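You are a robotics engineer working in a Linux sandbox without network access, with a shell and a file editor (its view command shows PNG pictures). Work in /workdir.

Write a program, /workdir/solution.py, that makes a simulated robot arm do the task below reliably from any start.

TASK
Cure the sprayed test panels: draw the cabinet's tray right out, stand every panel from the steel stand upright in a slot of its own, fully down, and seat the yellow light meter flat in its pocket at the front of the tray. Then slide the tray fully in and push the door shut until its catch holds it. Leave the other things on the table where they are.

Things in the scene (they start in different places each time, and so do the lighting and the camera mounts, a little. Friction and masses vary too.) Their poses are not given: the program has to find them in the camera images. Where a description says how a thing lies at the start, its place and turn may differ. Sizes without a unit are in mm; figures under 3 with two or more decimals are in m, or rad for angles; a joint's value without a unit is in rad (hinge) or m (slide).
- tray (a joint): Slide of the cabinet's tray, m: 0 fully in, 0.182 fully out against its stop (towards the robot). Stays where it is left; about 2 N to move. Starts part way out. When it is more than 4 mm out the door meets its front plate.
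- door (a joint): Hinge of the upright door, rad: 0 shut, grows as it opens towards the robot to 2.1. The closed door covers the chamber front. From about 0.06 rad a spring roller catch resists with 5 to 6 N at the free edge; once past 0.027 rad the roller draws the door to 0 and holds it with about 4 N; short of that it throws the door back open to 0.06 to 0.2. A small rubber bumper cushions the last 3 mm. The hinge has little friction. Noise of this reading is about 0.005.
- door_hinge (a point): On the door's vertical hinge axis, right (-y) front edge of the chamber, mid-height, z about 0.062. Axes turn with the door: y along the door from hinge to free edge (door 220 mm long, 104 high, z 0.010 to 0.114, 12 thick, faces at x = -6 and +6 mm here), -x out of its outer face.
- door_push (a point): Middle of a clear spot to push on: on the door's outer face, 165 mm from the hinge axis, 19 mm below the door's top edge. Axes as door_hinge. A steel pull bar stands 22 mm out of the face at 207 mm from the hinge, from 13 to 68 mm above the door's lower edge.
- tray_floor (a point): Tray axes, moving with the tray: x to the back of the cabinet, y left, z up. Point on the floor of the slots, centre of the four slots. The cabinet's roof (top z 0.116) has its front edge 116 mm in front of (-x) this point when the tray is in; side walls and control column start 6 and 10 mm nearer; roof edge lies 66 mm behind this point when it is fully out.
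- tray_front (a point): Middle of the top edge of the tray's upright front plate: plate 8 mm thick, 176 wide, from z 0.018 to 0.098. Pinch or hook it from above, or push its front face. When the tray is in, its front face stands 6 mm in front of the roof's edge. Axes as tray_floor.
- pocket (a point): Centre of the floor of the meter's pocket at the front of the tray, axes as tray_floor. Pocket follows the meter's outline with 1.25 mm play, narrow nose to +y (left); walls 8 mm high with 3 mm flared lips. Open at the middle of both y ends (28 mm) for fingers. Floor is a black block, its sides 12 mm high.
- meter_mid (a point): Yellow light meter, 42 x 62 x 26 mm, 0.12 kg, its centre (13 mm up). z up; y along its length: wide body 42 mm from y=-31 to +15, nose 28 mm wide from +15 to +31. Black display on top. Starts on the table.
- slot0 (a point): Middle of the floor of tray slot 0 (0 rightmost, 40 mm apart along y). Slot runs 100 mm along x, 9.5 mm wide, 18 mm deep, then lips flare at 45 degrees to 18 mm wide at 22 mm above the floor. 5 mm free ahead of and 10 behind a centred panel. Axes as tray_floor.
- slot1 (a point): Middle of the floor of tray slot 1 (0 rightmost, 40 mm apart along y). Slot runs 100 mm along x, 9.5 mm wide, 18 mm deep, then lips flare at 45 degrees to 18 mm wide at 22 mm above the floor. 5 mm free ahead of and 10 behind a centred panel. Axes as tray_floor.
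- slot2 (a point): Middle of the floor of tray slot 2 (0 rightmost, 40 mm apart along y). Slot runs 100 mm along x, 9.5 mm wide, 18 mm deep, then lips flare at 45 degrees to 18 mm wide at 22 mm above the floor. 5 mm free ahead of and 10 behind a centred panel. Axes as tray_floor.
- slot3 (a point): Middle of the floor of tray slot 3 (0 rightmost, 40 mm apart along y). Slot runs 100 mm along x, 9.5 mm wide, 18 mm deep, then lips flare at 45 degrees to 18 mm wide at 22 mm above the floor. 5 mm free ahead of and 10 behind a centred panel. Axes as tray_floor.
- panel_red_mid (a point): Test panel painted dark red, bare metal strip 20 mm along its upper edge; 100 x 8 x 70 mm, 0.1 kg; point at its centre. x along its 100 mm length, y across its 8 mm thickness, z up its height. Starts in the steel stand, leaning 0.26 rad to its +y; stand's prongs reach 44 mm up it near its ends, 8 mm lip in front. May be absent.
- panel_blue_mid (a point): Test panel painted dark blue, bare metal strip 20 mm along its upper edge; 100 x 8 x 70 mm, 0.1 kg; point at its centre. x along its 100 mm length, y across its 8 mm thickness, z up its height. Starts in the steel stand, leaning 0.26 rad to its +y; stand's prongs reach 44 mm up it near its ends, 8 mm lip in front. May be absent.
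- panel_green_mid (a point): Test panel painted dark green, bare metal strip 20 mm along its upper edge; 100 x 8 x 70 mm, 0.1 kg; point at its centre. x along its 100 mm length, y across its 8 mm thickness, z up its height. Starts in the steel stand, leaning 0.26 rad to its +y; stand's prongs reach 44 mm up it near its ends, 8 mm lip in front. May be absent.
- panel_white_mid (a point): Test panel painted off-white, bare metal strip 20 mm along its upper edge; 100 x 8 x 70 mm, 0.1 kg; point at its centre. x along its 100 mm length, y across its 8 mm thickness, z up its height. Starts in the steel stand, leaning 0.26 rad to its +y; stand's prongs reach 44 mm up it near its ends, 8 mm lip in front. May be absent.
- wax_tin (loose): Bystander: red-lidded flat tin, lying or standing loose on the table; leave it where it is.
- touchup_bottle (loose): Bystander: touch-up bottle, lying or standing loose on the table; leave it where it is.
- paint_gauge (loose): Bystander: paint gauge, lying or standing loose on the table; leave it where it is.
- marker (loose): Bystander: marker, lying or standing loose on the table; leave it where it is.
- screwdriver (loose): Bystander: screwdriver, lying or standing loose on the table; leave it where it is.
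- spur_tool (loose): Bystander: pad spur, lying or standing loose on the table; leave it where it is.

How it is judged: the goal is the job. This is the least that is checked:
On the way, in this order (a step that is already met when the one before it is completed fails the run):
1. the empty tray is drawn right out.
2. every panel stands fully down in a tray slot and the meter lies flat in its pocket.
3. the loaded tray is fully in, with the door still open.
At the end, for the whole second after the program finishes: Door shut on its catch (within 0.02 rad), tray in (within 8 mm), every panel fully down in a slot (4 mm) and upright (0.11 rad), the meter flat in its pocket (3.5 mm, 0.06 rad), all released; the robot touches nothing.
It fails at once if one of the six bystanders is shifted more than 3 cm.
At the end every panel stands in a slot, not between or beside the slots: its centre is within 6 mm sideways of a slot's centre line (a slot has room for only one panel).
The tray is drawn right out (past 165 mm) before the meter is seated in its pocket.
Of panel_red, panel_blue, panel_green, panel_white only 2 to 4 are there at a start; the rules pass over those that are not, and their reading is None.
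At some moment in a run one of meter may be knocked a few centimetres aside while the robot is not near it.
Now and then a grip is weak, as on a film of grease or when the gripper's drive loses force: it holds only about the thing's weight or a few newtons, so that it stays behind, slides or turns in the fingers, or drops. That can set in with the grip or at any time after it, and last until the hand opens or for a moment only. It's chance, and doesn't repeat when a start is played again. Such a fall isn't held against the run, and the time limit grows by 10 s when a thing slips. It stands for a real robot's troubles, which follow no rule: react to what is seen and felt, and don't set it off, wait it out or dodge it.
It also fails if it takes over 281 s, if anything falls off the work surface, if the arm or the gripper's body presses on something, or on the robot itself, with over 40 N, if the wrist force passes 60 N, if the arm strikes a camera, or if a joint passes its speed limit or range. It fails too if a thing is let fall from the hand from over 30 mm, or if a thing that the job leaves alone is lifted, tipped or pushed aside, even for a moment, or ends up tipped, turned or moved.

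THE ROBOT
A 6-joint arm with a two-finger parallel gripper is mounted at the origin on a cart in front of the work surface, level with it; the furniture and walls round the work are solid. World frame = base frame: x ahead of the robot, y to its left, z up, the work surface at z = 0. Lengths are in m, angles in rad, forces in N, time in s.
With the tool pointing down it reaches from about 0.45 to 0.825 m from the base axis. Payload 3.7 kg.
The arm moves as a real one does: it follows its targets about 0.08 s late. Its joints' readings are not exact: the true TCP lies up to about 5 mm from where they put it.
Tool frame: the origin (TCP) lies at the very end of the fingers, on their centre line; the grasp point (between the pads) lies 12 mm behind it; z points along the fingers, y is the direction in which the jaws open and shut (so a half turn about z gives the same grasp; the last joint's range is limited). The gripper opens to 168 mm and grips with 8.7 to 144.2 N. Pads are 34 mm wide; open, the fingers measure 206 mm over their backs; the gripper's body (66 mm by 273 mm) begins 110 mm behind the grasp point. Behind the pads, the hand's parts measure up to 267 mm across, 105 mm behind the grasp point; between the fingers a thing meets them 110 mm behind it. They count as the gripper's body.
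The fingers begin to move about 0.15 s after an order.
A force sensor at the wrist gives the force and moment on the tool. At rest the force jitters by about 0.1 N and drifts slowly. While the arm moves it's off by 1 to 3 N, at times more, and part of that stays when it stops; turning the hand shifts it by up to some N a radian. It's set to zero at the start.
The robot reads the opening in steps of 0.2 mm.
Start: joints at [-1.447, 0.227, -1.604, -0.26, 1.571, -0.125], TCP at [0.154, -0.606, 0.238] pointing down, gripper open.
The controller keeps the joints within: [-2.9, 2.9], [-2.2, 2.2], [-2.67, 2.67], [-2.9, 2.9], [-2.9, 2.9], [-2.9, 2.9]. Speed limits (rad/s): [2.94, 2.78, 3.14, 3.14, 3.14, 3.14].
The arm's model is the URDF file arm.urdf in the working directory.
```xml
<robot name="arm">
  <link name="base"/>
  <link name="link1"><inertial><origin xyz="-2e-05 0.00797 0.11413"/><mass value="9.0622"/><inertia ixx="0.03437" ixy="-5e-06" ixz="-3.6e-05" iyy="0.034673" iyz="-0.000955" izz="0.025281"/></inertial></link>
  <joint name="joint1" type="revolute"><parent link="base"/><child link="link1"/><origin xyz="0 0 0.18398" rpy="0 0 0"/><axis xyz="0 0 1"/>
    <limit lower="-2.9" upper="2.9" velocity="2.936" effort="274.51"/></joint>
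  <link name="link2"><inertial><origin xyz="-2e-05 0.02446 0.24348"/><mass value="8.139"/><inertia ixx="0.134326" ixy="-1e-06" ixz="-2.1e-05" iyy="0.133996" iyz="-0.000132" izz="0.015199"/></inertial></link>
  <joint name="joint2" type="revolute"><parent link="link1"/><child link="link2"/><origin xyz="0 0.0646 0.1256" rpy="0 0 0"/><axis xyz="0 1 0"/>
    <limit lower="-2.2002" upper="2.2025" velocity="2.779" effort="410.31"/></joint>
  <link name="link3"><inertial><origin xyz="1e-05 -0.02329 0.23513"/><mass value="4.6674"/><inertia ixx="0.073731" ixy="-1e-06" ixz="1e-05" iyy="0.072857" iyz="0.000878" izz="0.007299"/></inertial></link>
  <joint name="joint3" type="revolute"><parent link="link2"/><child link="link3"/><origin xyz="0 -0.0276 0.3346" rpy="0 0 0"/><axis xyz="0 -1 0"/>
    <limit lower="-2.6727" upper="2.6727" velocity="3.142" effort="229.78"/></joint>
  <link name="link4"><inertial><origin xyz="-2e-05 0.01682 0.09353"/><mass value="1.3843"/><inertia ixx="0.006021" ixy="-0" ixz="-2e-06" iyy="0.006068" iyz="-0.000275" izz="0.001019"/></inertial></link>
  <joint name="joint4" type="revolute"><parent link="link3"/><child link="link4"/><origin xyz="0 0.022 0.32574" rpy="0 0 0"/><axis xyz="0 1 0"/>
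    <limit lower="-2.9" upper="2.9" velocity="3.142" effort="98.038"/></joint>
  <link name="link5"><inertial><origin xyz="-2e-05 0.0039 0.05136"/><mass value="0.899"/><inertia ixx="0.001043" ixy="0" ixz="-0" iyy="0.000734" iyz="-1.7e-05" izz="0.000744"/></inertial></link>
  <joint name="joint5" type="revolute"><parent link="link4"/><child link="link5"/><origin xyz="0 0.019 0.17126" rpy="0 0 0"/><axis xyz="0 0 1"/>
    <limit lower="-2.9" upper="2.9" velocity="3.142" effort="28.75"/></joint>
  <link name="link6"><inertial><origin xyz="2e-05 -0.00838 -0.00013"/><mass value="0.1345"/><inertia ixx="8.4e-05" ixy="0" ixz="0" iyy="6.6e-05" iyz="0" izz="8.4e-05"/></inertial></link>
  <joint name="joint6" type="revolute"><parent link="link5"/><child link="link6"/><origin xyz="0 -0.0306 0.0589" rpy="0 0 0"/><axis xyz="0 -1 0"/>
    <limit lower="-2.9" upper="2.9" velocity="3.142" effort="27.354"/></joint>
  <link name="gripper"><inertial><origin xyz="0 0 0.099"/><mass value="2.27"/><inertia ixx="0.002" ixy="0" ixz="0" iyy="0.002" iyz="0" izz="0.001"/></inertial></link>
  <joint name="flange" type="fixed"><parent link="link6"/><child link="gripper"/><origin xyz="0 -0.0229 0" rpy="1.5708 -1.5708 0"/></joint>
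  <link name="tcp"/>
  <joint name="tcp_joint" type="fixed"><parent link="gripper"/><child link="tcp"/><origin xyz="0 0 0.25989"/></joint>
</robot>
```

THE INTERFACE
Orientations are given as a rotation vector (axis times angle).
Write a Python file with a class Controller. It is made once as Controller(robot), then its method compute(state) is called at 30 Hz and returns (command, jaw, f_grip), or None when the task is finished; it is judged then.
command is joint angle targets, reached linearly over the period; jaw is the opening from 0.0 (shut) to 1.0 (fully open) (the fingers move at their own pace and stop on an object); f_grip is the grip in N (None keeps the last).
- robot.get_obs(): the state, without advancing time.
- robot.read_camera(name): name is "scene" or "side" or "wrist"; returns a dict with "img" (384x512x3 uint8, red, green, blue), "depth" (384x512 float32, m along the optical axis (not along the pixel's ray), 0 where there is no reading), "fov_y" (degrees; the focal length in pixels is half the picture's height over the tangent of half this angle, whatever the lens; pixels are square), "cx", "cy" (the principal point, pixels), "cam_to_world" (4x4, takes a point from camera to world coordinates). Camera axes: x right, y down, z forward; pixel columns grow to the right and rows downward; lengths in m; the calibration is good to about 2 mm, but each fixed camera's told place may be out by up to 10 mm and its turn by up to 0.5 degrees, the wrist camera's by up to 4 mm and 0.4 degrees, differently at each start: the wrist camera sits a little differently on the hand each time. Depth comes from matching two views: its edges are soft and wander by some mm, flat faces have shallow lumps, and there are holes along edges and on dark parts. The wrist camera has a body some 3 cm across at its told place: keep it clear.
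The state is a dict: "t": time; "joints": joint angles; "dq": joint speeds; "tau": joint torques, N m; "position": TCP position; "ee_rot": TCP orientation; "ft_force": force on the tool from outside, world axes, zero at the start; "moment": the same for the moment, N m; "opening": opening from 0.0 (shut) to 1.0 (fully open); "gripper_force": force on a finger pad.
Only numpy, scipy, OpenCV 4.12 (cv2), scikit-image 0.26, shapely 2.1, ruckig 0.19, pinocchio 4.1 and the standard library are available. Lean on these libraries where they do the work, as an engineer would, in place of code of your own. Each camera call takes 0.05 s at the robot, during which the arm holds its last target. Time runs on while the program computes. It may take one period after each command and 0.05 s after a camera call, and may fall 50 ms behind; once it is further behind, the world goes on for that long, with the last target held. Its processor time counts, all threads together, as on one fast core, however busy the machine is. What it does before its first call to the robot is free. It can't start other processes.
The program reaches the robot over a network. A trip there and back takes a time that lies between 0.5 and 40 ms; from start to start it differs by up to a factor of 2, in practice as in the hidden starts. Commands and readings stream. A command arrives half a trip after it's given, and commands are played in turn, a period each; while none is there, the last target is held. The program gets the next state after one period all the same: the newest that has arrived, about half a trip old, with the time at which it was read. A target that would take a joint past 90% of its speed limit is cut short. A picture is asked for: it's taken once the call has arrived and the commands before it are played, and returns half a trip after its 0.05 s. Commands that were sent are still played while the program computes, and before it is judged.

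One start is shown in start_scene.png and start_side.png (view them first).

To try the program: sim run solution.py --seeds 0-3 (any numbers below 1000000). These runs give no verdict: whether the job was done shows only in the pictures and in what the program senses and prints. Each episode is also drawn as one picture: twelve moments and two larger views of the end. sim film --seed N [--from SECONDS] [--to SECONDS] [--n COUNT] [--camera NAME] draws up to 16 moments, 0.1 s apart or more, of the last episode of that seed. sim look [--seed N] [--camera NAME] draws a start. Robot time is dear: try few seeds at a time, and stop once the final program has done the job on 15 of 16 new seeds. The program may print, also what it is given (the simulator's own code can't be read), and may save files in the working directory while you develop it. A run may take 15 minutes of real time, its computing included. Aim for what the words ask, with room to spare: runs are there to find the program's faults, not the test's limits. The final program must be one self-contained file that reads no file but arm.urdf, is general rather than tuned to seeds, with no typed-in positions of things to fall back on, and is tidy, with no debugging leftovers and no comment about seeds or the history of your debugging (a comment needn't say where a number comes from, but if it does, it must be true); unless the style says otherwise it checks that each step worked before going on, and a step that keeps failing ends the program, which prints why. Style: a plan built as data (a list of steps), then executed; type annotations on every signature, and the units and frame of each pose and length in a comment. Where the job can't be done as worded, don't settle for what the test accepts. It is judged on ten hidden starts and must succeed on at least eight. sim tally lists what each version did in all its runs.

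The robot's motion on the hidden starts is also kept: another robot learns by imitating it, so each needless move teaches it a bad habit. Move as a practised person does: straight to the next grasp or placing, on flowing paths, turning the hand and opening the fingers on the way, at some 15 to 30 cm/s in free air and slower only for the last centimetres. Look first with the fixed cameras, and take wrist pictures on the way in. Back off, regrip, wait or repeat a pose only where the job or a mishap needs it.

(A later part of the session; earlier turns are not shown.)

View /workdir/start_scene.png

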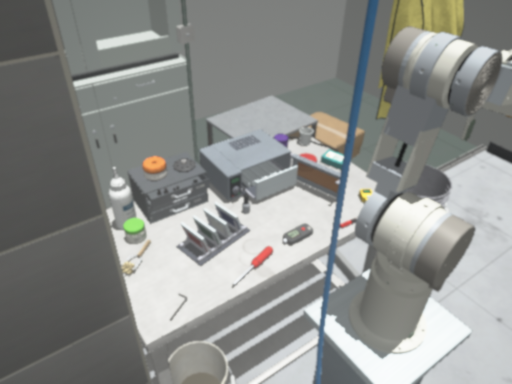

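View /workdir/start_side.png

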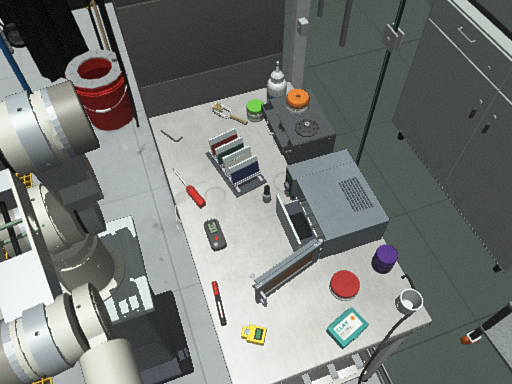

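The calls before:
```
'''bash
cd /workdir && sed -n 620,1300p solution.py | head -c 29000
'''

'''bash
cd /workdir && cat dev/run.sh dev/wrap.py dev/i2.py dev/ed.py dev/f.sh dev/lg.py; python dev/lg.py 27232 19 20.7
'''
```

```text
    points = local(hand, obstacles)
    points[:, 1] = abs(points[:, 1])
    return count_inside(points, ((-FINGER_HALF_WIDTH, jaw / 2 + 0.001, 0.0005),
                                 (FINGER_HALF_WIDTH, jaw / 2 + FINGER_THICKNESS, 0.15)), 0.001)


def edge_grasps(across: float, lean: float, along: float) -> list[Frame]:
    """The two hand poses, in a lying panel's frame, that take it by a pair of opposite edges.

    `across` is its size between the pads, m.  The hand leans `lean` rad about the jaws' axis from
    square above the face, and the lowest part of the pads is `along` m from the middle of the
    edges; for the ends both count towards the bare strip.
    """
    face = (at(0.0, -0.0025, -PANEL_HEIGHT / 2) @ turned([-np.pi / 2, 0, 0])
            @ at(yaw=-np.pi / 2 if across == PANEL_LENGTH else 0.0))
    hand = face @ at(along) @ turned([0, lean, 0]) @ at(-np.sign(lean) * FINGER_HALF_WIDTH)
    return [hand, hand @ at(yaw=np.pi)]


def door_sidestep(door: Frame, hand: Frame, jaw: float, margin: float) -> Array:
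    """Shift (x, y m) out from the door's face that lets the fingers pass `margin` m from it.

    `jaw` is the gap between the pads, m.
    """
    leaf = shapely.union_all([shapely.box(*box) for box in DOOR_BOXES])
    corners = local(door, fingertips(hand, jaw))[:, :2]
    outward, shift = np.sign(corners[:, 0].mean()), 0.0
    while leaf.distance(shapely.Polygon(corners + [shift, 0.0])) < margin:
        shift += 0.002 * outward
    return door[:2, 0] * shift


def held_pose(view: View, outline: Outline, expected: Frame, half_width: float,
              what: str) -> Frame:
    """Hand-frame pose of a held thing, which may have slid or turned between the pads.

    `expected` is its pose as gripped; its top is sought within `half_width` m of the jaws' middle.
    """
    frame = view.hand @ expected
    x, y, z = view.cloud(frame).T
    top = (abs(y) < half_width) & (abs(x) < outline.high[0] - outline.MARGIN - 0.005) & (
        abs(z) < 0.025)
    offset, slope = robust_fit(x[top], z[top], 0.001)
    frame = frame @ at(z=offset) @ turned([0, -np.arctan(slope), 0])
    return relative(view.hand, outline.refine(view, frame, 0.003, what, free=(0,)))


def slot_seat(slot: int) -> Frame:
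    """Frame of a panel that is fully down in `slot`, in the tray frame."""
    return at(0.0, SLOT_Y[slot], SLOT_FLOOR_Z + PANEL_HEIGHT)


def panel_seated(view: View, tray: Frame, slot: int) -> bool:
    """Whether a panel's upper edge shows where that of one fully down in this slot must."""
    top = at_height(tray, view.floor) @ slot_seat(slot)
    x, y, z = view.cloud(top).T
    near = (abs(y) < 0.006) & (abs(z) < 0.025)
    places = np.linspace(-0.035, 0.035, 6)  # m along the slot
    pieces = [z[near & (abs(x - place) < 0.007)] for place in places]
    seen = [(place, np.percentile(piece, 85)) for place, piece in zip(places, pieces)
            if len(piece) > 25]
    if len(seen) < 3:
        return False
    slope, offset = np.polyfit(*np.transpose(seen), 1)
    print("    seated", slot, len(seen), round(offset, 4), round(slope, 3))
    return abs(offset) < 0.004 and abs(slope) < 0.08


def meter_seated(view: View, tray: Frame) -> bool:
    """Whether the meter's top shows flat, and as low as it is in the pocket."""
    top = at_height(tray, view.floor + POCKET_FLOOR_Z + METER_HEIGHT) @ at(POCKET_X)
    x, y, z = view.cloud(top).T
    face = (abs(x) < 0.016) & (abs(y + 0.008) < 0.018) & (abs(z) < 0.02)
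    if face.sum() < 100:
        return False
    offset, *slopes = robust_fit(np.c_[x, y][face], z[face], 0.001)
    print("    meter seated", face.sum(), round(offset, 4), np.round(slopes, 3))
    return abs(offset) < 0.003 and np.hypot(*slopes) < 0.06


# ------------------------------------------------------------------------------------- motion

class Arm:
    """Turns hand poses into smooth joint commands.  Its motions yield once per period."""

    SMOOTHING = np.convolve(np.ones(12) / 12, np.ones(3) / 3)

    def __init__(self) -> None:
        self.model = pin.buildModelFromUrdf("arm.urdf")
        self.data = self.model.createData()
        self.tcp = self.model.getFrameId("tcp")
        self.state: dict[str, Any] = {}
        self.joints = np.zeros(6)  # rad, last commanded
        self.goal = np.zeros(6)  # hand pose before smoothing, see `to_vector`
        self.trail: deque[Array] = deque(maxlen=len(self.SMOOTHING))
        self.jaw = JAW_SPAN  # m, commanded gap
        self.grip = LIGHT_GRIP  # N
        self.load: str | None = None  # what the hand carries

    def sense(self, state: dict[str, Any]) -> None:
        self.state = state
        if not self.trail:
            self.joints = np.array(state["joints"])
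            self.halt()

    @property
    def hand(self) -> Frame:
        """Measured hand pose."""
        return at(*self.state["position"]) @ turned(self.state["ee_rot"]) @ HAND_TO_TOOL

    @property
    def target(self) -> Frame:
        """Hand pose the arm is heading for."""
        return to_frame(self.goal)

    @property
    def opening(self) -> float:
        """Measured gap between the pads, m."""
        return self.state["opening"] * JAW_SPAN

    def solve(self, hand: Frame, joints: Array) -> Array:
        """Joint angles (rad) near `joints` for a hand pose."""
        tool = pin.SE3(hand @ HAND_TO_TOOL)
        for _ in range(4):
            jacobian = pin.computeFrameJacobian(self.model, self.data, joints, self.tcp)
            pin.framesForwardKinematics(self.model, self.data, joints)
            error = pin.log6(self.data.oMf[self.tcp].actInv(tool)).vector
            joints = joints + np.linalg.solve(jacobian.T @ jacobian + 1e-5 * np.eye(6),
                                              jacobian.T @ error)
        return joints

    def reaches(self, hand: Frame) -> bool:
        """Whether the arm takes this pose with its wrist well clear of its base and the table."""
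        joints = self.joints
        for vector in np.linspace(self.goal, to_vector(hand), 8):
            joints = self.solve(to_frame(vector), joints)
        x, y, z = self.data.oMi[4].translation
        return bool(np.hypot(x, y) > 0.22 and z > 0.22 and 0.5 < -joints[2] < 2.5
                    and abs(joints[4] - np.pi / 2) < 1.2 and abs(joints[5]) < WRIST_RANGE - 0.2)

    def command(self) -> tuple[Array, float, float]:
        """This period's joint targets (rad), jaw opening (0 to 1) and grip (N)."""
        self.trail.append(self.goal)
        joints = self.solve(to_frame(self.SMOOTHING @ np.array(self.trail)), self.joints)
        self.joints = np.clip(joints, self.model.lowerPositionLimit + 0.02,
                              self.model.upperPositionLimit - 0.02)
        return self.joints, self.jaw / JAW_SPAN, self.grip

    def halt(self) -> None:
        """Stop where the hand is, which also takes the load off a contact."""
        self.goal = to_vector(self.hand)
        self.trail.extend([self.goal] * len(self.SMOOTHING))

    def tick(self, periods: int = 1) -> Motion:
        """Let time pass, watching that the load is still between the pads."""
        for _ in range(periods):
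            yield
            if self.load and self.opening < 0.004:
                lost, self.load = self.load, None
                raise Mishap(f"{lost} slipped out of the hand")

    def settle(self) -> Motion:
        """Wait until the hand has arrived."""
        yield from self.tick(len(self.SMOOTHING) + 3)

    def move(self, *legs: tuple[Frame, float], blend: float = 0.03) -> Motion:
        """Pass through (hand pose, speed m/s) legs, rounding corners over up to `blend` m."""
        corners = [self.goal] + [to_vector(pose) for pose, _ in legs]
        path, speeds = [self.goal], []
        for index, (_, speed) in enumerate(legs, 1):
            corner = corners[index]
            if index == len(legs):
                path.append(corner)
                speeds.append(speed)
                break
            ends = [corner + (other - corner)
                    * min(0.5, blend / (np.linalg.norm((other - corner)[:3]) + 1e-9))
                    for other in (corners[index - 1], corners[index + 1])]
            for share in np.linspace(0, 1, 7):
                path.append((1 - share) ** 2 * ends[0] + 2 * share * (1 - share) * corner
                            + share ** 2 * ends[1])
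                speeds.append(speed + share * (legs[index][1] - speed))
        steps = np.diff(path, axis=0)
        times = np.r_[0, np.cumsum(np.maximum(np.linalg.norm(steps[:, :3], axis=1) / speeds,
                                              np.linalg.norm(steps[:, 3:], axis=1) / TURN_RATE))]
        count = max(1, round(times[-1] / PERIOD))
        for time in np.linspace(0, times[-1], count + 1)[1:]:
            self.goal = np.array([np.interp(time, times, axis) for axis in np.transpose(path)])
            yield from self.tick()

    def cross(self, hand: Frame, height: float, jaw: float | None = None,
              speed: float = FAST) -> Motion:
        """Go to a pose, rising first and coming down last so as to cross `height` m up.

        The gap between the pads changes to `jaw` m once the fingers are up in the clear.
        """
        ends = (self.target, hand)
        direct = (np.linalg.norm((ends[0] - ends[1])[:2, 3]) < 0.01
                  and abs(yaw_of(relative(*ends))) < 0.1)
        legs = [(at_height(end, height), speed) for end in ends
                if end[2, 3] < height and not direct]
        for _ in self.move(*legs, (hand, speed)):
            if jaw is not None and (direct or self.hand[2, 3] > height - 0.04):
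                self.jaw = jaw
            yield
        self.jaw = self.jaw if jaw is None else jaw

    def guarded(self, motion: Motion, direction: Array, limit: float,
                settle: bool = True) -> Generator[None, None, bool]:
        """Make a motion, but halt if over `limit` N resists `direction`; tell whether it did."""
        start = self.state["ft_force"]
        for _ in chain(motion, self.settle() if settle else ()):
            yield
            if (start - self.state["ft_force"]) @ direction > limit:
                self.halt()
                return True
        return False

    def lower(self, *legs: tuple[Frame, float]) -> Motion:
        """Bring the open fingers down round a thing; see `move`."""
        if (yield from self.guarded(self.move(*legs), -legs[-1][0][:3, 2], 12.0)):
            raise Mishap("the fingers met something on the way down")

    def creep(self, hand: Frame, direction: Array) -> Motion:
        """Let the current move run out, then feel for a stop in `direction`, up to `hand`."""
        yield from self.guarded(chain(self.tick(6), self.move((hand, CREEP))), direction, 8.0)

    def brake(self) -> Motion:
        """Come to rest as soon as is smooth."""
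        self.goal = self.trail[-1]
        with suppress(Mishap):
            yield from self.settle()

    def pinch(self, width: float, what: str) -> Motion:
        """Close on a thing `width` m thick."""
        self.jaw, self.grip = 0.0, LIGHT_GRIP
        gaps = deque([np.inf] * 3, maxlen=3)
        for period in range(45):
            gaps.append(self.opening)
            if period > 8 and gaps[0] - gaps[-1] < 0.0003:
                break
            yield from self.tick()
        print("    pinch", period, round(self.opening, 4), round(self.state["gripper_force"], 1), self.state["ft_force"].round(1))
        if abs(self.opening - width) > 0.002 + 0.08 * width:
            yield from self.release(max(self.opening, width) + 0.012)
            raise Mishap(f"the pads did not close squarely on {what}")

    def release(self, gap: float) -> Motion:
        """Let go, opening to `gap` m."""
        self.load, self.jaw = None, gap
        for _ in range(30):
            yield from self.tick()
            if self.opening > gap - 0.002:
                break


# ---------------------------------------------------------------------------------------- job

@dataclass(frozen=True)
class Step:
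    """One entry of the plan.  Its action raises a Mishap unless it has seen itself succeed."""
    name: str
    action: Callable[[], Motion]
    needed: Callable[[], bool] = lambda: True
    recover: Callable[[], Motion] = lambda: iter(())  # comes before every further try
    tries: int = 3


class Controller:
    """Works through the plan, one control period per call of `compute`."""

    PLAY = 0.014  # m by which the pads open wider than what they take or leave
    CLEAR_Z = 0.135  # m above the table: clears the door, the roof and the loaded tray
    DOWN = np.array([0.0, 0.0, -1.0])

    def __init__(self, robot: Any) -> None:
        self.robot = robot
        self.arm = Arm()
        # What has been seen so far; all in the base frame.
        self.wrist: WristCamera
        self.cabinet: Frame
        self.tray: Frame
        self.meter: Frame | None = None
        self.stand: Array  # (x, y) m
        self.tall: Array  # points (m) on walls and other things that the hand cannot pass over
        self.door: float  # rad
        self.waiting: list[Frame] = []  # panels still to load, the next one first
        self.filled: list[int] = []  # slots
        self.plan = [
            Step("survey the table", self.survey),
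            Step("draw the tray out", self.draw_tray),
            Step("look into the stand", self.inspect_stand),
            *(Step(f"load panel {number}", self.load_panel, needed=lambda: bool(self.waiting),
                   recover=self.recover_panel, tries=5) for number in (1, 2, 3, 4)),
            Step("seat the meter", self.load_meter, recover=self.recover_meter, tries=5),
            Step("slide the tray in", self.push_tray, tries=2),
            Step("shut the door", self.shut_door),
        ]
        self.job = self.execute()

    def compute(self, state: dict[str, Any]) -> tuple[Array, float, float] | None:
        self.arm.sense(state)
        try:
            next(self.job)
        except StopIteration:
            return None
        return self.arm.command()

    def execute(self) -> Motion:
        for step in self.plan:
            if not step.needed():
                continue
            for attempt in range(step.tries):
                try:
                    if attempt:
                        yield from step.recover()
                    if step.needed():
                        yield from step.action()
                    break
                except Mishap as mishap:
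                    self.report(f"{step.name}: {mishap}")
                    yield from self.arm.brake()
            else:
                self.report(f"giving up: could not {step.name} in {step.tries} tries")
                return
            self.report(f"{step.name}: done")

    def report(self, text: str) -> None:
        print(f"{self.arm.state['t']:5.1f} s  {text}")

    def look(self) -> View:
        """Wrist view; the hand should be at rest."""
        return self.wrist.view(self.robot.read_camera("wrist"), self.arm.opening)

    def look_from(self, hand: Frame, height: float,
                  jaw: float | None = None) -> Generator[None, None, View]:
        """Cross to a pose (see `Arm.cross`) and take a wrist view there."""
        yield from self.arm.cross(hand, height, jaw)
        yield from self.arm.settle()
        return self.look()

    def overview(self) -> View:
        return fixed_view(self.robot.read_camera("side"))

    def track_tray(self, view: View) -> None:
        """Update the cabinet and the tray, which a touch may have slid, from above the slots."""
        slide = relative(self.cabinet, self.tray)[0, 3]
        self.cabinet = locate_cabinet(view, self.cabinet, 0.003)
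        self.tray = locate_slots(view, self.cabinet @ at(slide))
        with suppress(Mishap):
            self.door = door_angle(view, self.cabinet)

    # Tray, out ------------------------------------------------------------------------------

    def survey(self) -> Motion:
        """Find the cabinet and the stand from afar, and calibrate the wrist camera."""
        self.wrist = WristCamera(self.robot.read_camera("wrist"), self.arm.hand, self.arm.opening)
        view = self.overview()
        self.cabinet = find_cabinet(view)
        self.tray = find_tray(view, self.cabinet)
        self.stand = find_stand(view, self.cabinet)
        points = view.scattered
        self.tall = points[(points[:, 2] > self.CLEAR_Z) & (np.hypot(*points.T[:2]) < 1.0)]
        yield from self.arm.tick()

    def draw_tray(self) -> Motion:
        """Pinch the front plate from above and pull until the tray meets its stop."""
        arm = self.arm
        grasp = at(PLATE_X, 0.0, PLATE_Z - 0.018, -np.pi / 2)  # the hand, in the tray frame
        view = yield from self.look_from(at_height(self.tray @ grasp, self.CLEAR_Z), self.CLEAR_Z,
                                         PLATE_THICKNESS + self.PLAY)
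        self.cabinet = locate_cabinet(view, self.cabinet, 0.008)
        self.tray = locate_plate(view, self.cabinet)
        self.door = door_angle(view, self.cabinet)
        yield from arm.lower((self.tray @ grasp @ at(z=0.04), BRISK), (self.tray @ grasp, GENTLE))
        yield from arm.pinch(PLATE_THICKNESS, "the tray's front")
        yield from arm.move((self.cabinet @ at(0.003) @ grasp, BRISK))
        yield from arm.creep(self.cabinet @ at(-0.005) @ grasp, -self.cabinet[:3, 0])
        print("    stop", relative(self.cabinet @ grasp, arm.hand)[:3, 3].round(4))
        yield from arm.release(PLATE_THICKNESS + self.PLAY)
        self.tray = locate_plate(self.look(), self.cabinet)
        if relative(self.cabinet, self.tray)[0, 3] > 0.005:
            raise Mishap("the tray is not right out")

    # Panels ---------------------------------------------------------------------------------

    def inspect_stand(self) -> Motion:
        """Find every panel, from just short of the stand on the way to the first."""
        short = self.stand + 0.03 * unit(self.cabinet[:2, 3] - self.stand)
        hand = at(*short, self.CLEAR_Z, yaw_of(self.cabinet)) @ at(-0.06)
        view = yield from self.look_from(hand, self.CLEAR_Z)
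        edges = [at(*edge[:3, 3], yaw_of(edge))
                 for edge in find_edges(view, self.stand, STAND_TOP_Z - 0.01, STAND_TOP_Z + 0.006,
                                        0.04)
                 if abs(relative(self.cabinet, edge)[1, 3]) > 0.12]
        panels = leaning(view, edges, (-STAND_LEAN, STAND_LEAN))
        if len(panels) < 2:
            raise Mishap("fewer than two panels show in the stand")
        self.waiting = sorted(panels, key=lambda p: np.linalg.norm(p[:3, 3] - self.tray[:3, 3]))
        print("    panels", len(edges), [(*p[:3,3].round(4).tolist(), round(yaw_of(p),3), round(float(p[2,1]),2)) for p in self.waiting])

    def load_panel(self) -> Motion:
        if not self.arm.load:
            yield from self.take_panel(self.waiting[0])
        yield from self.slot_panel(self.free_slots()[-1])

    def free_slots(self) -> list[int]:
        return [slot for slot in range(len(SLOT_Y)) if slot not in self.filled]

    def note_loaded(self, slot: int) -> None:
        self.waiting.pop(0)
        self.filled.append(slot)

    def take_panel(self, panel: Frame) -> Motion:
        """Grip a standing panel by its bare strip and lift it off its seat.

        Where a wall leaves the hand no room to lean with it, the pads tip it up on its foot.
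        """
        arm = self.arm
        for tip in np.linspace(0.0, -np.arcsin(panel[2, 1]), 9):
            grasp = (panel @ at(z=-PANEL_HEIGHT) @ turned([tip, 0, 0])
                     @ at(z=PANEL_HEIGHT - PANEL_GRIP_DEPTH))
            above = grasp @ at(z=PANEL_GRIP_DEPTH + 0.015)
            if hand_fits(above, self.tall, 0.018):
                break
        else:
            raise Mishap("there is no room for the hand above the panel")
        print("    tip", round(tip, 3))
        yield from arm.cross(above, self.CLEAR_Z - 0.005,
                             PANEL_THICKNESS + self.PLAY + 2 * PANEL_HEIGHT * abs(tip))
        yield from arm.lower((grasp, GENTLE))
        yield from arm.pinch(PANEL_THICKNESS, "the panel")
        arm.load, arm.grip = "the panel", FIRM_GRIP
        yield from arm.move((grasp @ at(z=0.022), 0.07))

    def slot_panel(self, slot: int) -> Motion:
        """Carry the held panel to `slot`, lower it to the floor and let go."""
        arm = self.arm
        seat = slot_seat(slot)
        view = yield from self.look_from(self.tray @ seat @ at(z=0.05 - PANEL_GRIP_DEPTH),
                                         max(self.CLEAR_Z, arm.target[2, 3]) + 0.04)
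        self.track_tray(view)
        held = held_pose(view, PANEL, at(z=PANEL_GRIP_DEPTH), 0.003, "the panel in the hand")
        print("    held", to_vector(at(0.5) @ held).round(4), relative(self.cabinet, self.tray)[0,3].round(4), self.cabinet[:3,3].round(4), round(yaw_of(self.cabinet),4))
        yield from self.set_down(self.tray @ seat @ np.linalg.inv(held), LIP_Z - SLOT_FLOOR_Z)
        yield from arm.release(PANEL_THICKNESS + 0.010)
        if not panel_seated(self.look(), self.tray, slot):
            raise Mishap("the panel is not fully down in its slot")
        self.note_loaded(slot)

    def set_down(self, hand: Frame, depth: float) -> Motion:
        """Lower the load to the pose `hand`, slowly for the last `depth` m.

        The grip is eased, so that the load slides between the pads before it is pressed hard.
        """
        arm = self.arm
        arm.grip = EASY_GRIP
        rise = arm.target[2, 3] - hand[2, 3]
        if rise > depth + 0.02:
            yield from arm.move((at(z=rise - 0.01) @ hand, GENTLE),
                                (at(z=depth + 0.008) @ hand, GENTLE))
        hit = yield from arm.guarded(arm.move((at(z=0.0005) @ hand, SLOW)), self.DOWN, 10.0)
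        print("    down", hit, arm.state["ft_force"].round(1), relative(hand, arm.hand)[:3, 3].round(4))
        if arm.hand[2, 3] - hand[2, 3] > 0.6 * depth + 0.004:
            raise Mishap(f"{arm.load} met something on the way down")

    def recover_panel(self) -> Motion:
        """Find the panel that left the hand, and bring it to where it can be taken again."""
        place = self.arm.hand[:3, 3] * [1, 1, 0]  # m, on the surface the panel is thought to be on
        while not self.arm.load:
            hand = at(*max(np.hypot(*place[:2]) - 0.1, 0.44) * unit(place[:2]), 0.21 + place[2] / 2)
            view = yield from self.look_from(hand @ at(yaw=neutral_yaw(hand)), hand[2, 3], 0.06)
            with suppress(Mishap):
                self.track_tray(view)
            for slot in self.free_slots():
                if panel_seated(view, self.tray, slot):
                    self.note_loaded(slot)
                    return
            standing = self.find_stray(view, place)
            if standing is not None:
                print("    standing", to_vector(standing).round(3))
                self.waiting[0] = standing
                return
            lying = find_lying(view, place[:2])
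            if lying is None:
                raise Mishap("cannot find the panel")
            print("    lying", lying[:3].round(3).tolist())
            grasp, size, goal = self.plan_rescue(view, lying)
            print("    rescue", to_vector(lying @ grasp).round(3), size, to_vector(goal @ grasp).round(3))
            yield from self.move_lying(lying, grasp, size, goal)
            place = np.r_[goal[:2, 3], ROOF_Z]

    def find_stray(self, view: View, place: Array) -> Frame | None:
        """Frame of the standing panel nearest `place` (m) that is not one of the others."""
        others = self.waiting[1:] + [self.tray @ slot_seat(slot) for slot in self.filled]
        edges = find_edges(view, place[:2], 0.05, ROOF_Z + PANEL_HEIGHT + 0.01, 0.088)
        for edge in sorted(edges, key=lambda edge: np.linalg.norm(edge[:3, 3] - place)):
            if any(np.linalg.norm(relative(other, edge)[1:3, 3]) < 0.01 for other in others):
                continue
            for panel in leaning(view, [edge], np.arange(-1.3, 1.31, 0.052)):
                if abs(panel[2, 1]) < 0.5 and finger_clash(
                        panel @ at(z=-PANEL_GRIP_DEPTH), 0.026, view.scattered) < 60:
                    return panel
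        return None

    def plan_rescue(self, view: View, lying: Frame) -> tuple[Frame, float, Frame]:
        """Hand pose on a lying panel (its frame), its size (m) between the pads, and its goal.

        It goes on the front of the cabinet's roof, the one flat place with free space all round:
        upright if the hand has room to lean for that where it lies, and otherwise flat.
        """
        x, y, z = view.cloud(lying).T
        own = (abs(x) < PANEL_LENGTH / 2 + 0.003) & (abs(y) < 0.01) & (abs(z + 0.035) < 0.038)
        nearby = view.scattered[~own & (view.scattered[:, 2] > view.floor + 0.003)]
        close = nearby[np.linalg.norm(nearby[:, :2] - lying[:2, 3], axis=1) < 0.2]
        spots = [self.cabinet @ at(0.10, 0.0, ROOF_Z, yaw) for yaw in (0.0, np.pi)]
        upright = [spot @ at(z=PANEL_HEIGHT) for spot in spots]
        flat = [spot @ at(0.0, -PANEL_HEIGHT / 2, PANEL_THICKNESS / 2) @ turned([np.pi / 2, 0, 0])
                for spot in spots]
        options = [(PANEL_LENGTH, ROLL_LEAN, 0.027, upright)] + [
            (across, lean, along + np.sign(lean) * 0.01, flat) for lean, along, across in product(
                (0.0, 0.3, -0.3, 0.6, -0.6), (0.0, 0.016, -0.016), (PANEL_LENGTH, PANEL_HEIGHT))]
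        for across, lean, along, goals in options:
            for grasp, goal in product(edge_grasps(across, lean, along), goals):
                hands = (lying @ grasp, goal @ grasp)
                if (hands[0][2, 2] > 0.7
                        and fingertips(hands[0], across + 0.01)[:, 2].min() > view.floor
                        and finger_clash(hands[0], across + 0.01, close) < 25
                        and all(self.arm.reaches(hand) and hand_fits(hand, nearby[::6], 0.001)
                                and hand_fits(hand, self.tall, 0.015) for hand in hands)):
                    return grasp, across, goal
        raise Mishap("there is no room to pick the fallen panel up")

    def move_lying(self, panel: Frame, grasp: Frame, size: float, goal: Frame) -> Motion:
        """Take a lying panel `size` m across with the hand at `grasp` (its frame) to `goal`."""
        arm = self.arm
        hand, release = panel @ grasp, goal @ grasp
        yield from arm.cross(hand @ at(z=0.05), self.CLEAR_Z + 0.03, size + 0.01, BRISK)
        yield from arm.tick(8)
        yield from arm.lower((hand @ at(z=0.012), SLOW), (hand, SLOW / 3))
        yield from arm.pinch(size, "the fallen panel")
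        arm.load, arm.grip = "the panel", 2 * FIRM_GRIP
        yield from arm.move((at(z=0.02) @ hand, SLOW))
        yield from arm.cross(at(z=0.015) @ release, ROOF_Z + 0.09, speed=BRISK)
        yield from arm.settle()
        yield from arm.guarded(arm.move((release, SLOW / 3)), self.DOWN, 6.0)
        yield from arm.release(size + 0.02)
        yield from arm.move((arm.target @ at(z=0.06), GENTLE))

    # Meter ----------------------------------------------------------------------------------

    def load_meter(self) -> Motion:
        if not self.arm.load:
            yield from self.take_meter()
        yield from self.pocket_meter()

    def take_meter(self) -> Motion:
        """Grip the meter by its ends, with its nose on the side that suits the pocket."""
        meter = find_meter(self.overview()) if self.meter is None else self.meter
        print("    meter far", meter[:3,3].round(4), round(yaw_of(meter),3), wrist_turn(meter))
        if abs(wrist_turn(meter)) > WRIST_RANGE - 0.03:
            meter = yield from self.turn_meter(meter)
        yield from self.grip_meter(meter, at(z=-METER_GRIP_DEPTH), METER_LENGTH)

    def turn_meter(self, meter: Frame) -> Generator[None, None, Frame]:
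        """Turn the meter on the spot out of the headings that the last joint cannot reach."""
        side = np.sign(wrist_turn(meter))
        across = at(0.0, -0.008, -METER_GRIP_DEPTH, -side * np.pi / 2)  # the hand, meter frame
        meter = yield from self.grip_meter(meter, across, METER_WIDTH)
        result = at(*meter[:3, 3], neutral_yaw(meter) + side * (WRIST_RANGE - 0.25))
        yield from self.arm.move((at(z=0.005) @ meter @ across, GENTLE),
                                 (at(z=0.005) @ result @ across, GENTLE))
        yield from self.set_down(result @ across, 0.0)
        yield from self.arm.release(METER_WIDTH + self.PLAY)
        return result

    def grip_meter(self, meter: Frame, grasp: Frame, size: float) -> Generator[None, None, Frame]:
        """Look closely at the meter and grip it `size` m across; `grasp` is in the meter frame."""
        arm = self.arm
        jaw = size + self.PLAY + 0.004
        above = within_wris
```

```text
cd /workdir; cat solution.py dev/wrap.py $2 > dev/w.py; sim run dev/w.py --seeds $1

import pickle as _pk
class _Rec:
    def __init__(s,r): s.r=r; s.buf=[]; s.f=None; s.last=None
    def get_obs(s):
        o=s.r.get_obs(); s.last['st']=o; return o
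    def read_camera(s,n):
        c=s.r.read_camera(n); d=dict(c); d['name']=n; d['st']=s.c.arm.state; s.last=d; s.buf.append(d)
        if n=='side' and s.f is None:
            k=f"{c['cam_to_world'][0,3]*1e5:.0f}"; print('rec',k); s.f=open(f'/workdir/data/r{k}.pkl','wb')
        return c
    def flush(s):
        if s.f:
            for b in s.buf: _pk.dump(b,s.f)
            s.buf=[]; s.f.flush()
_C=Controller
class Controller(_C):
    def __init__(s,robot):
        s._r=_Rec(robot); s._r.c=s; super().__init__(s._r)
    def compute(s,st):
        try:
            out=super().compute(st); s._r.buf.append((st,out,s.arm.goal)); return out
        finally: s._r.flush()
_C2=Controller
class Controller(_C2):
    """test only: lets the first panel fall part way across"""
    n=0; frac=None
    def compute(s,st):
        out=super().compute(st)
        if out and s.arm.load=="the panel" and s.n==0 and len(s.filled)==NFILLED:
            if s.frac is None: s.frac=FRAC(s); print('frac',s.frac)
            y0=s.waiting[0][1,3];y1=s.tray[1,3]+.06-.04*NFILLED
            if (y0-st['position'][1])/(y0-y1)>s.frac and st['position'][2]>.14: s.n=1; print('inject',st['t'],st['position'])
        if out and 0<s.n<9: s.n+=1; out=(out[0],0.0105/.168,out[2])
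        return out
NFILLED=0
FRAC=lambda s:[-.05,.05,.2,.35,.5,.65][int(s.stand[1]*2000+s.stand[0]*400)%6]
_i=Controller.__init__
def _init(s,r):
    _i(s,r); del s.plan[4:]
Controller.__init__=_init
s=open('/workdir/solution.py').read()
def rep(a,b):
    global s
    assert s.count(a)==1,(s.count(a),a); s=s.replace(a,b)
def between(a,b,new):
    global s
    i=s.index(a); j=s.index(b,i) if b else len(s); s=s[:i]+new+s[j:]
def save(): open('/workdir/solution.py','w').write(s)
grep -vE "pinch|seated [0-3] [3-6] -?0.000|tip|: done|stop \[|drawn|printed|^ *held \[ ?(0.[45]|[45].[0-9]*e-01)[0-9]* +-?0.[0e+]* +(0.01[29]|0.020|1.9)|down False"
import sys;sys.path.insert(0,'dev')
from u import *
np.set_printoptions(precision=1,suppress=True,linewidth=200)
log,pics=load(sys.argv[1]);a,b=map(float,sys.argv[2:4]);n=int(sys.argv[4]) if len(sys.argv)>4 else 1
for st,out,g in log[::n]:
    if a<=st['t']<=b: print(f"{st['t']:.2f}",g[:3]*1e3,st['position']*1e3,st['ft_force'],round(st['opening']*168,1),round(st['gripper_force'],1))
19.01 [537.6  28.1  39.2] [537.6  27.8  49.3] [ 0.1  0.3 -0. ] 110.0 0.0
19.04 [537.6  28.1  37.8] [538.1  27.7  49.4] [-0.1  0.2  0.5] 110.0 0.0
19.07 [537.6  28.1  36.5] [538.4  27.7  49.3] [-0.1 -0.2  0.7] 110.0 0.0
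19.11 [537.6  28.1  35.2] [538.7  27.8  48.9] [ 0.1 -0.   0.8] 110.0 0.0
19.14 [537.6  28.2  33.9] [538.8  27.8  48.1] [-0.2  0.1  1.3] 110.0 0.0
19.18 [537.6  28.2  32.6] [538.8  27.8  47.1] [0.3 0.  0.8] 110.0 0.0
19.21 [537.6  28.2  31.3] [538.7  27.9  45.7] [0.  0.1 0.5] 110.0 0.0
19.24 [537.6  28.2  30.1] [538.5  28.   44.2] [-0.3 -0.1  0.5] 110.0 0.0
19.27 [537.6  28.2  29. ] [538.2  28.   42.5] [-0.1  0.3  0.3] 110.0 0.0
19.31 [537.6  28.2  27.8] [538.   28.1  40.8] [-0.1 -0.1  0.3] 110.0 0.0
19.34 [537.6  28.2  26.6] [537.7  28.1  39.1] [-0.  -0.2  0. ] 110.0 0.0
19.38 [537.6  28.2  25.5] [537.6  28.1  37.5] [-0.3  0.1 -0.3] 110.0 0.0
19.41 [537.6  28.2  24.5] [537.4  28.2  36. ] [-0.6  0.1 -0.2] 110.0 0.0
19.44 [537.6  28.2  23.5] [537.4  28.2  34.7] [-0.4  0.  -0.1] 110.0 0.0
19.48 [537.6  28.2  22.4] [537.4  28.2  33.4] [-0.4 -0.1  0. ] 110.0 0.0
19.51 [537.6  28.2  21.4] [537.4  28.2  32.1] [-0.2 -0.2 -0.1] 110.0 0.0
19.54 [537.6  28.2  20.4] [537.4  28.2  31. ] [-0.2 -0.1  0.1] 110.0 0.0
19.57 [537.6  28.2  19.6] [537.5  28.2  29.8] [-0.1  0.1  0.2] 110.0 0.0
19.61 [537.6  28.2  18.7] [537.5  28.2  28.7] [-0.4  0.   0.4] 110.0 0.0
19.64 [537.6  28.2  17.8] [537.5  28.2  27.6] [-0.2 -0.1  0.3] 110.0 0.0
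19.68 [537.5  28.2  16.9] [537.5  28.2  26.5] [-0.3  0.2  0.2] 110.0 0.0
19.71 [537.5  28.2  16.1] [537.5  28.2  25.4] [-0.1  0.3 -0.2] 110.0 0.0
19.74 [537.5  28.2  15.3] [537.5  28.2  24.4] [0.1 0.1 0.1] 110.0 0.0
19.77 [537.5  28.2  14.6] [537.5  28.2  23.3] [ 0.   0.3 -0. ] 110.0 0.0
19.81 [537.5  28.3  13.9] [537.5  28.2  22.3] [0.  0.1 0.1] 110.0 0.0
19.84 [537.5  28.3  13.1] [537.5  28.2  21.4] [-0.2 -0.   0. ] 110.0 0.0
19.88 [537.5  28.3  12.4] [537.5  28.3  20.4] [0.  0.4 0.1] 110.0 0.0
19.91 [537.5  28.3  11.8] [537.5  28.3  19.5] [ 0.3  0.3 -0.1] 110.0 0.0
19.94 [537.5  28.3  11.3] [537.5  28.3  18.6] [ 0.1  0.3 -0.1] 110.0 0.0
19.98 [537.5  28.3  10.7] [537.5  28.3  17.7] [0.1 0.1 0. ] 110.0 0.0
20.01 [537.5  28.3  10.1] [537.5  28.3  16.9] [ 0.   0.2 -0.2] 110.0 0.0
20.04 [537.5  28.3   9.5] [537.5  28.3  16.1] [0.4 0.2 0. ] 110.0 0.0
20.07 [537.5  28.3   9. ] [537.5  28.3  15.3] [0.4 0.3 0.2] 110.0 0.0
20.11 [537.5  28.3   8.6] [537.5  28.3  14.6] [ 0.2 -0.1  0.3] 110.0 0.0
20.14 [537.5  28.3   8.2] [537.5  28.3  13.9] [-0.  -0.   0.3] 110.0 0.0
20.18 [537.5  28.3   7.7] [537.5  28.3  13.2] [-0.2  0.1  0.2] 110.0 0.0
20.21 [537.5  28.3   7.3] [537.5  28.3  12.5] [ 0.   0.1 -0. ] 110.0 0.0
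20.24 [537.5  28.3   6.8] [537.5  28.3  11.9] [ 0.   0.1 -0.1] 110.0 0.0
20.27 [537.5  28.3   6.4] [537.5  28.3  11.3] [ 0.1  0.  -0.1] 110.0 0.0
20.31 [537.5  28.3   5.9] [537.5  28.3  10.7] [0.1 0.1 0.1] 110.0 0.0
20.34 [537.5  28.3   5.5] [537.5  28.3  10.1] [-0.3  0.2 -0.1] 110.0 0.0
20.38 [537.5  28.3   5.1] [537.5  28.3   9.6] [-0.5  0.3  0. ] 110.0 0.0
20.41 [537.5  28.3   4.6] [537.5  28.3   9.1] [0.  0.1 0.2] 110.0 0.0
20.44 [537.5  28.3   4.2] [537.5  28.3   8.6] [-0.2  0.3  0.2] 110.0 0.0
20.48 [537.5  28.3   3.7] [537.6  28.3   8.2] [0.  0.3 0.4] 110.0 0.0
20.51 [537.5  28.3   3.3] [537.6  28.3   7.7] [-0.1  0.2  0.2] 110.0 0.0
20.54 [537.5  28.3   2.9] [537.6  28.3   7.3] [-0.8  0.1  1.9] 110.0 1.5
20.57 [537.8  28.3   7. ] [537.8  28.3   7. ] [-10.5   0.2  12. ] 110.0 6.5
20.61 [537.8  28.3   7. ] [538.2  28.3   6.9] [-13.   -0.5  15.8] 110.0 8.4
20.64 [537.8  28.3   7. ] [538.3  28.3   6.8] [-15.9  -0.7  19.1] 109.8 10.2
20.68 [537.8  28.3   7. ] [538.3  28.3   6.9] [-9.7 -0.3 10.8] 109.8 5.9
```

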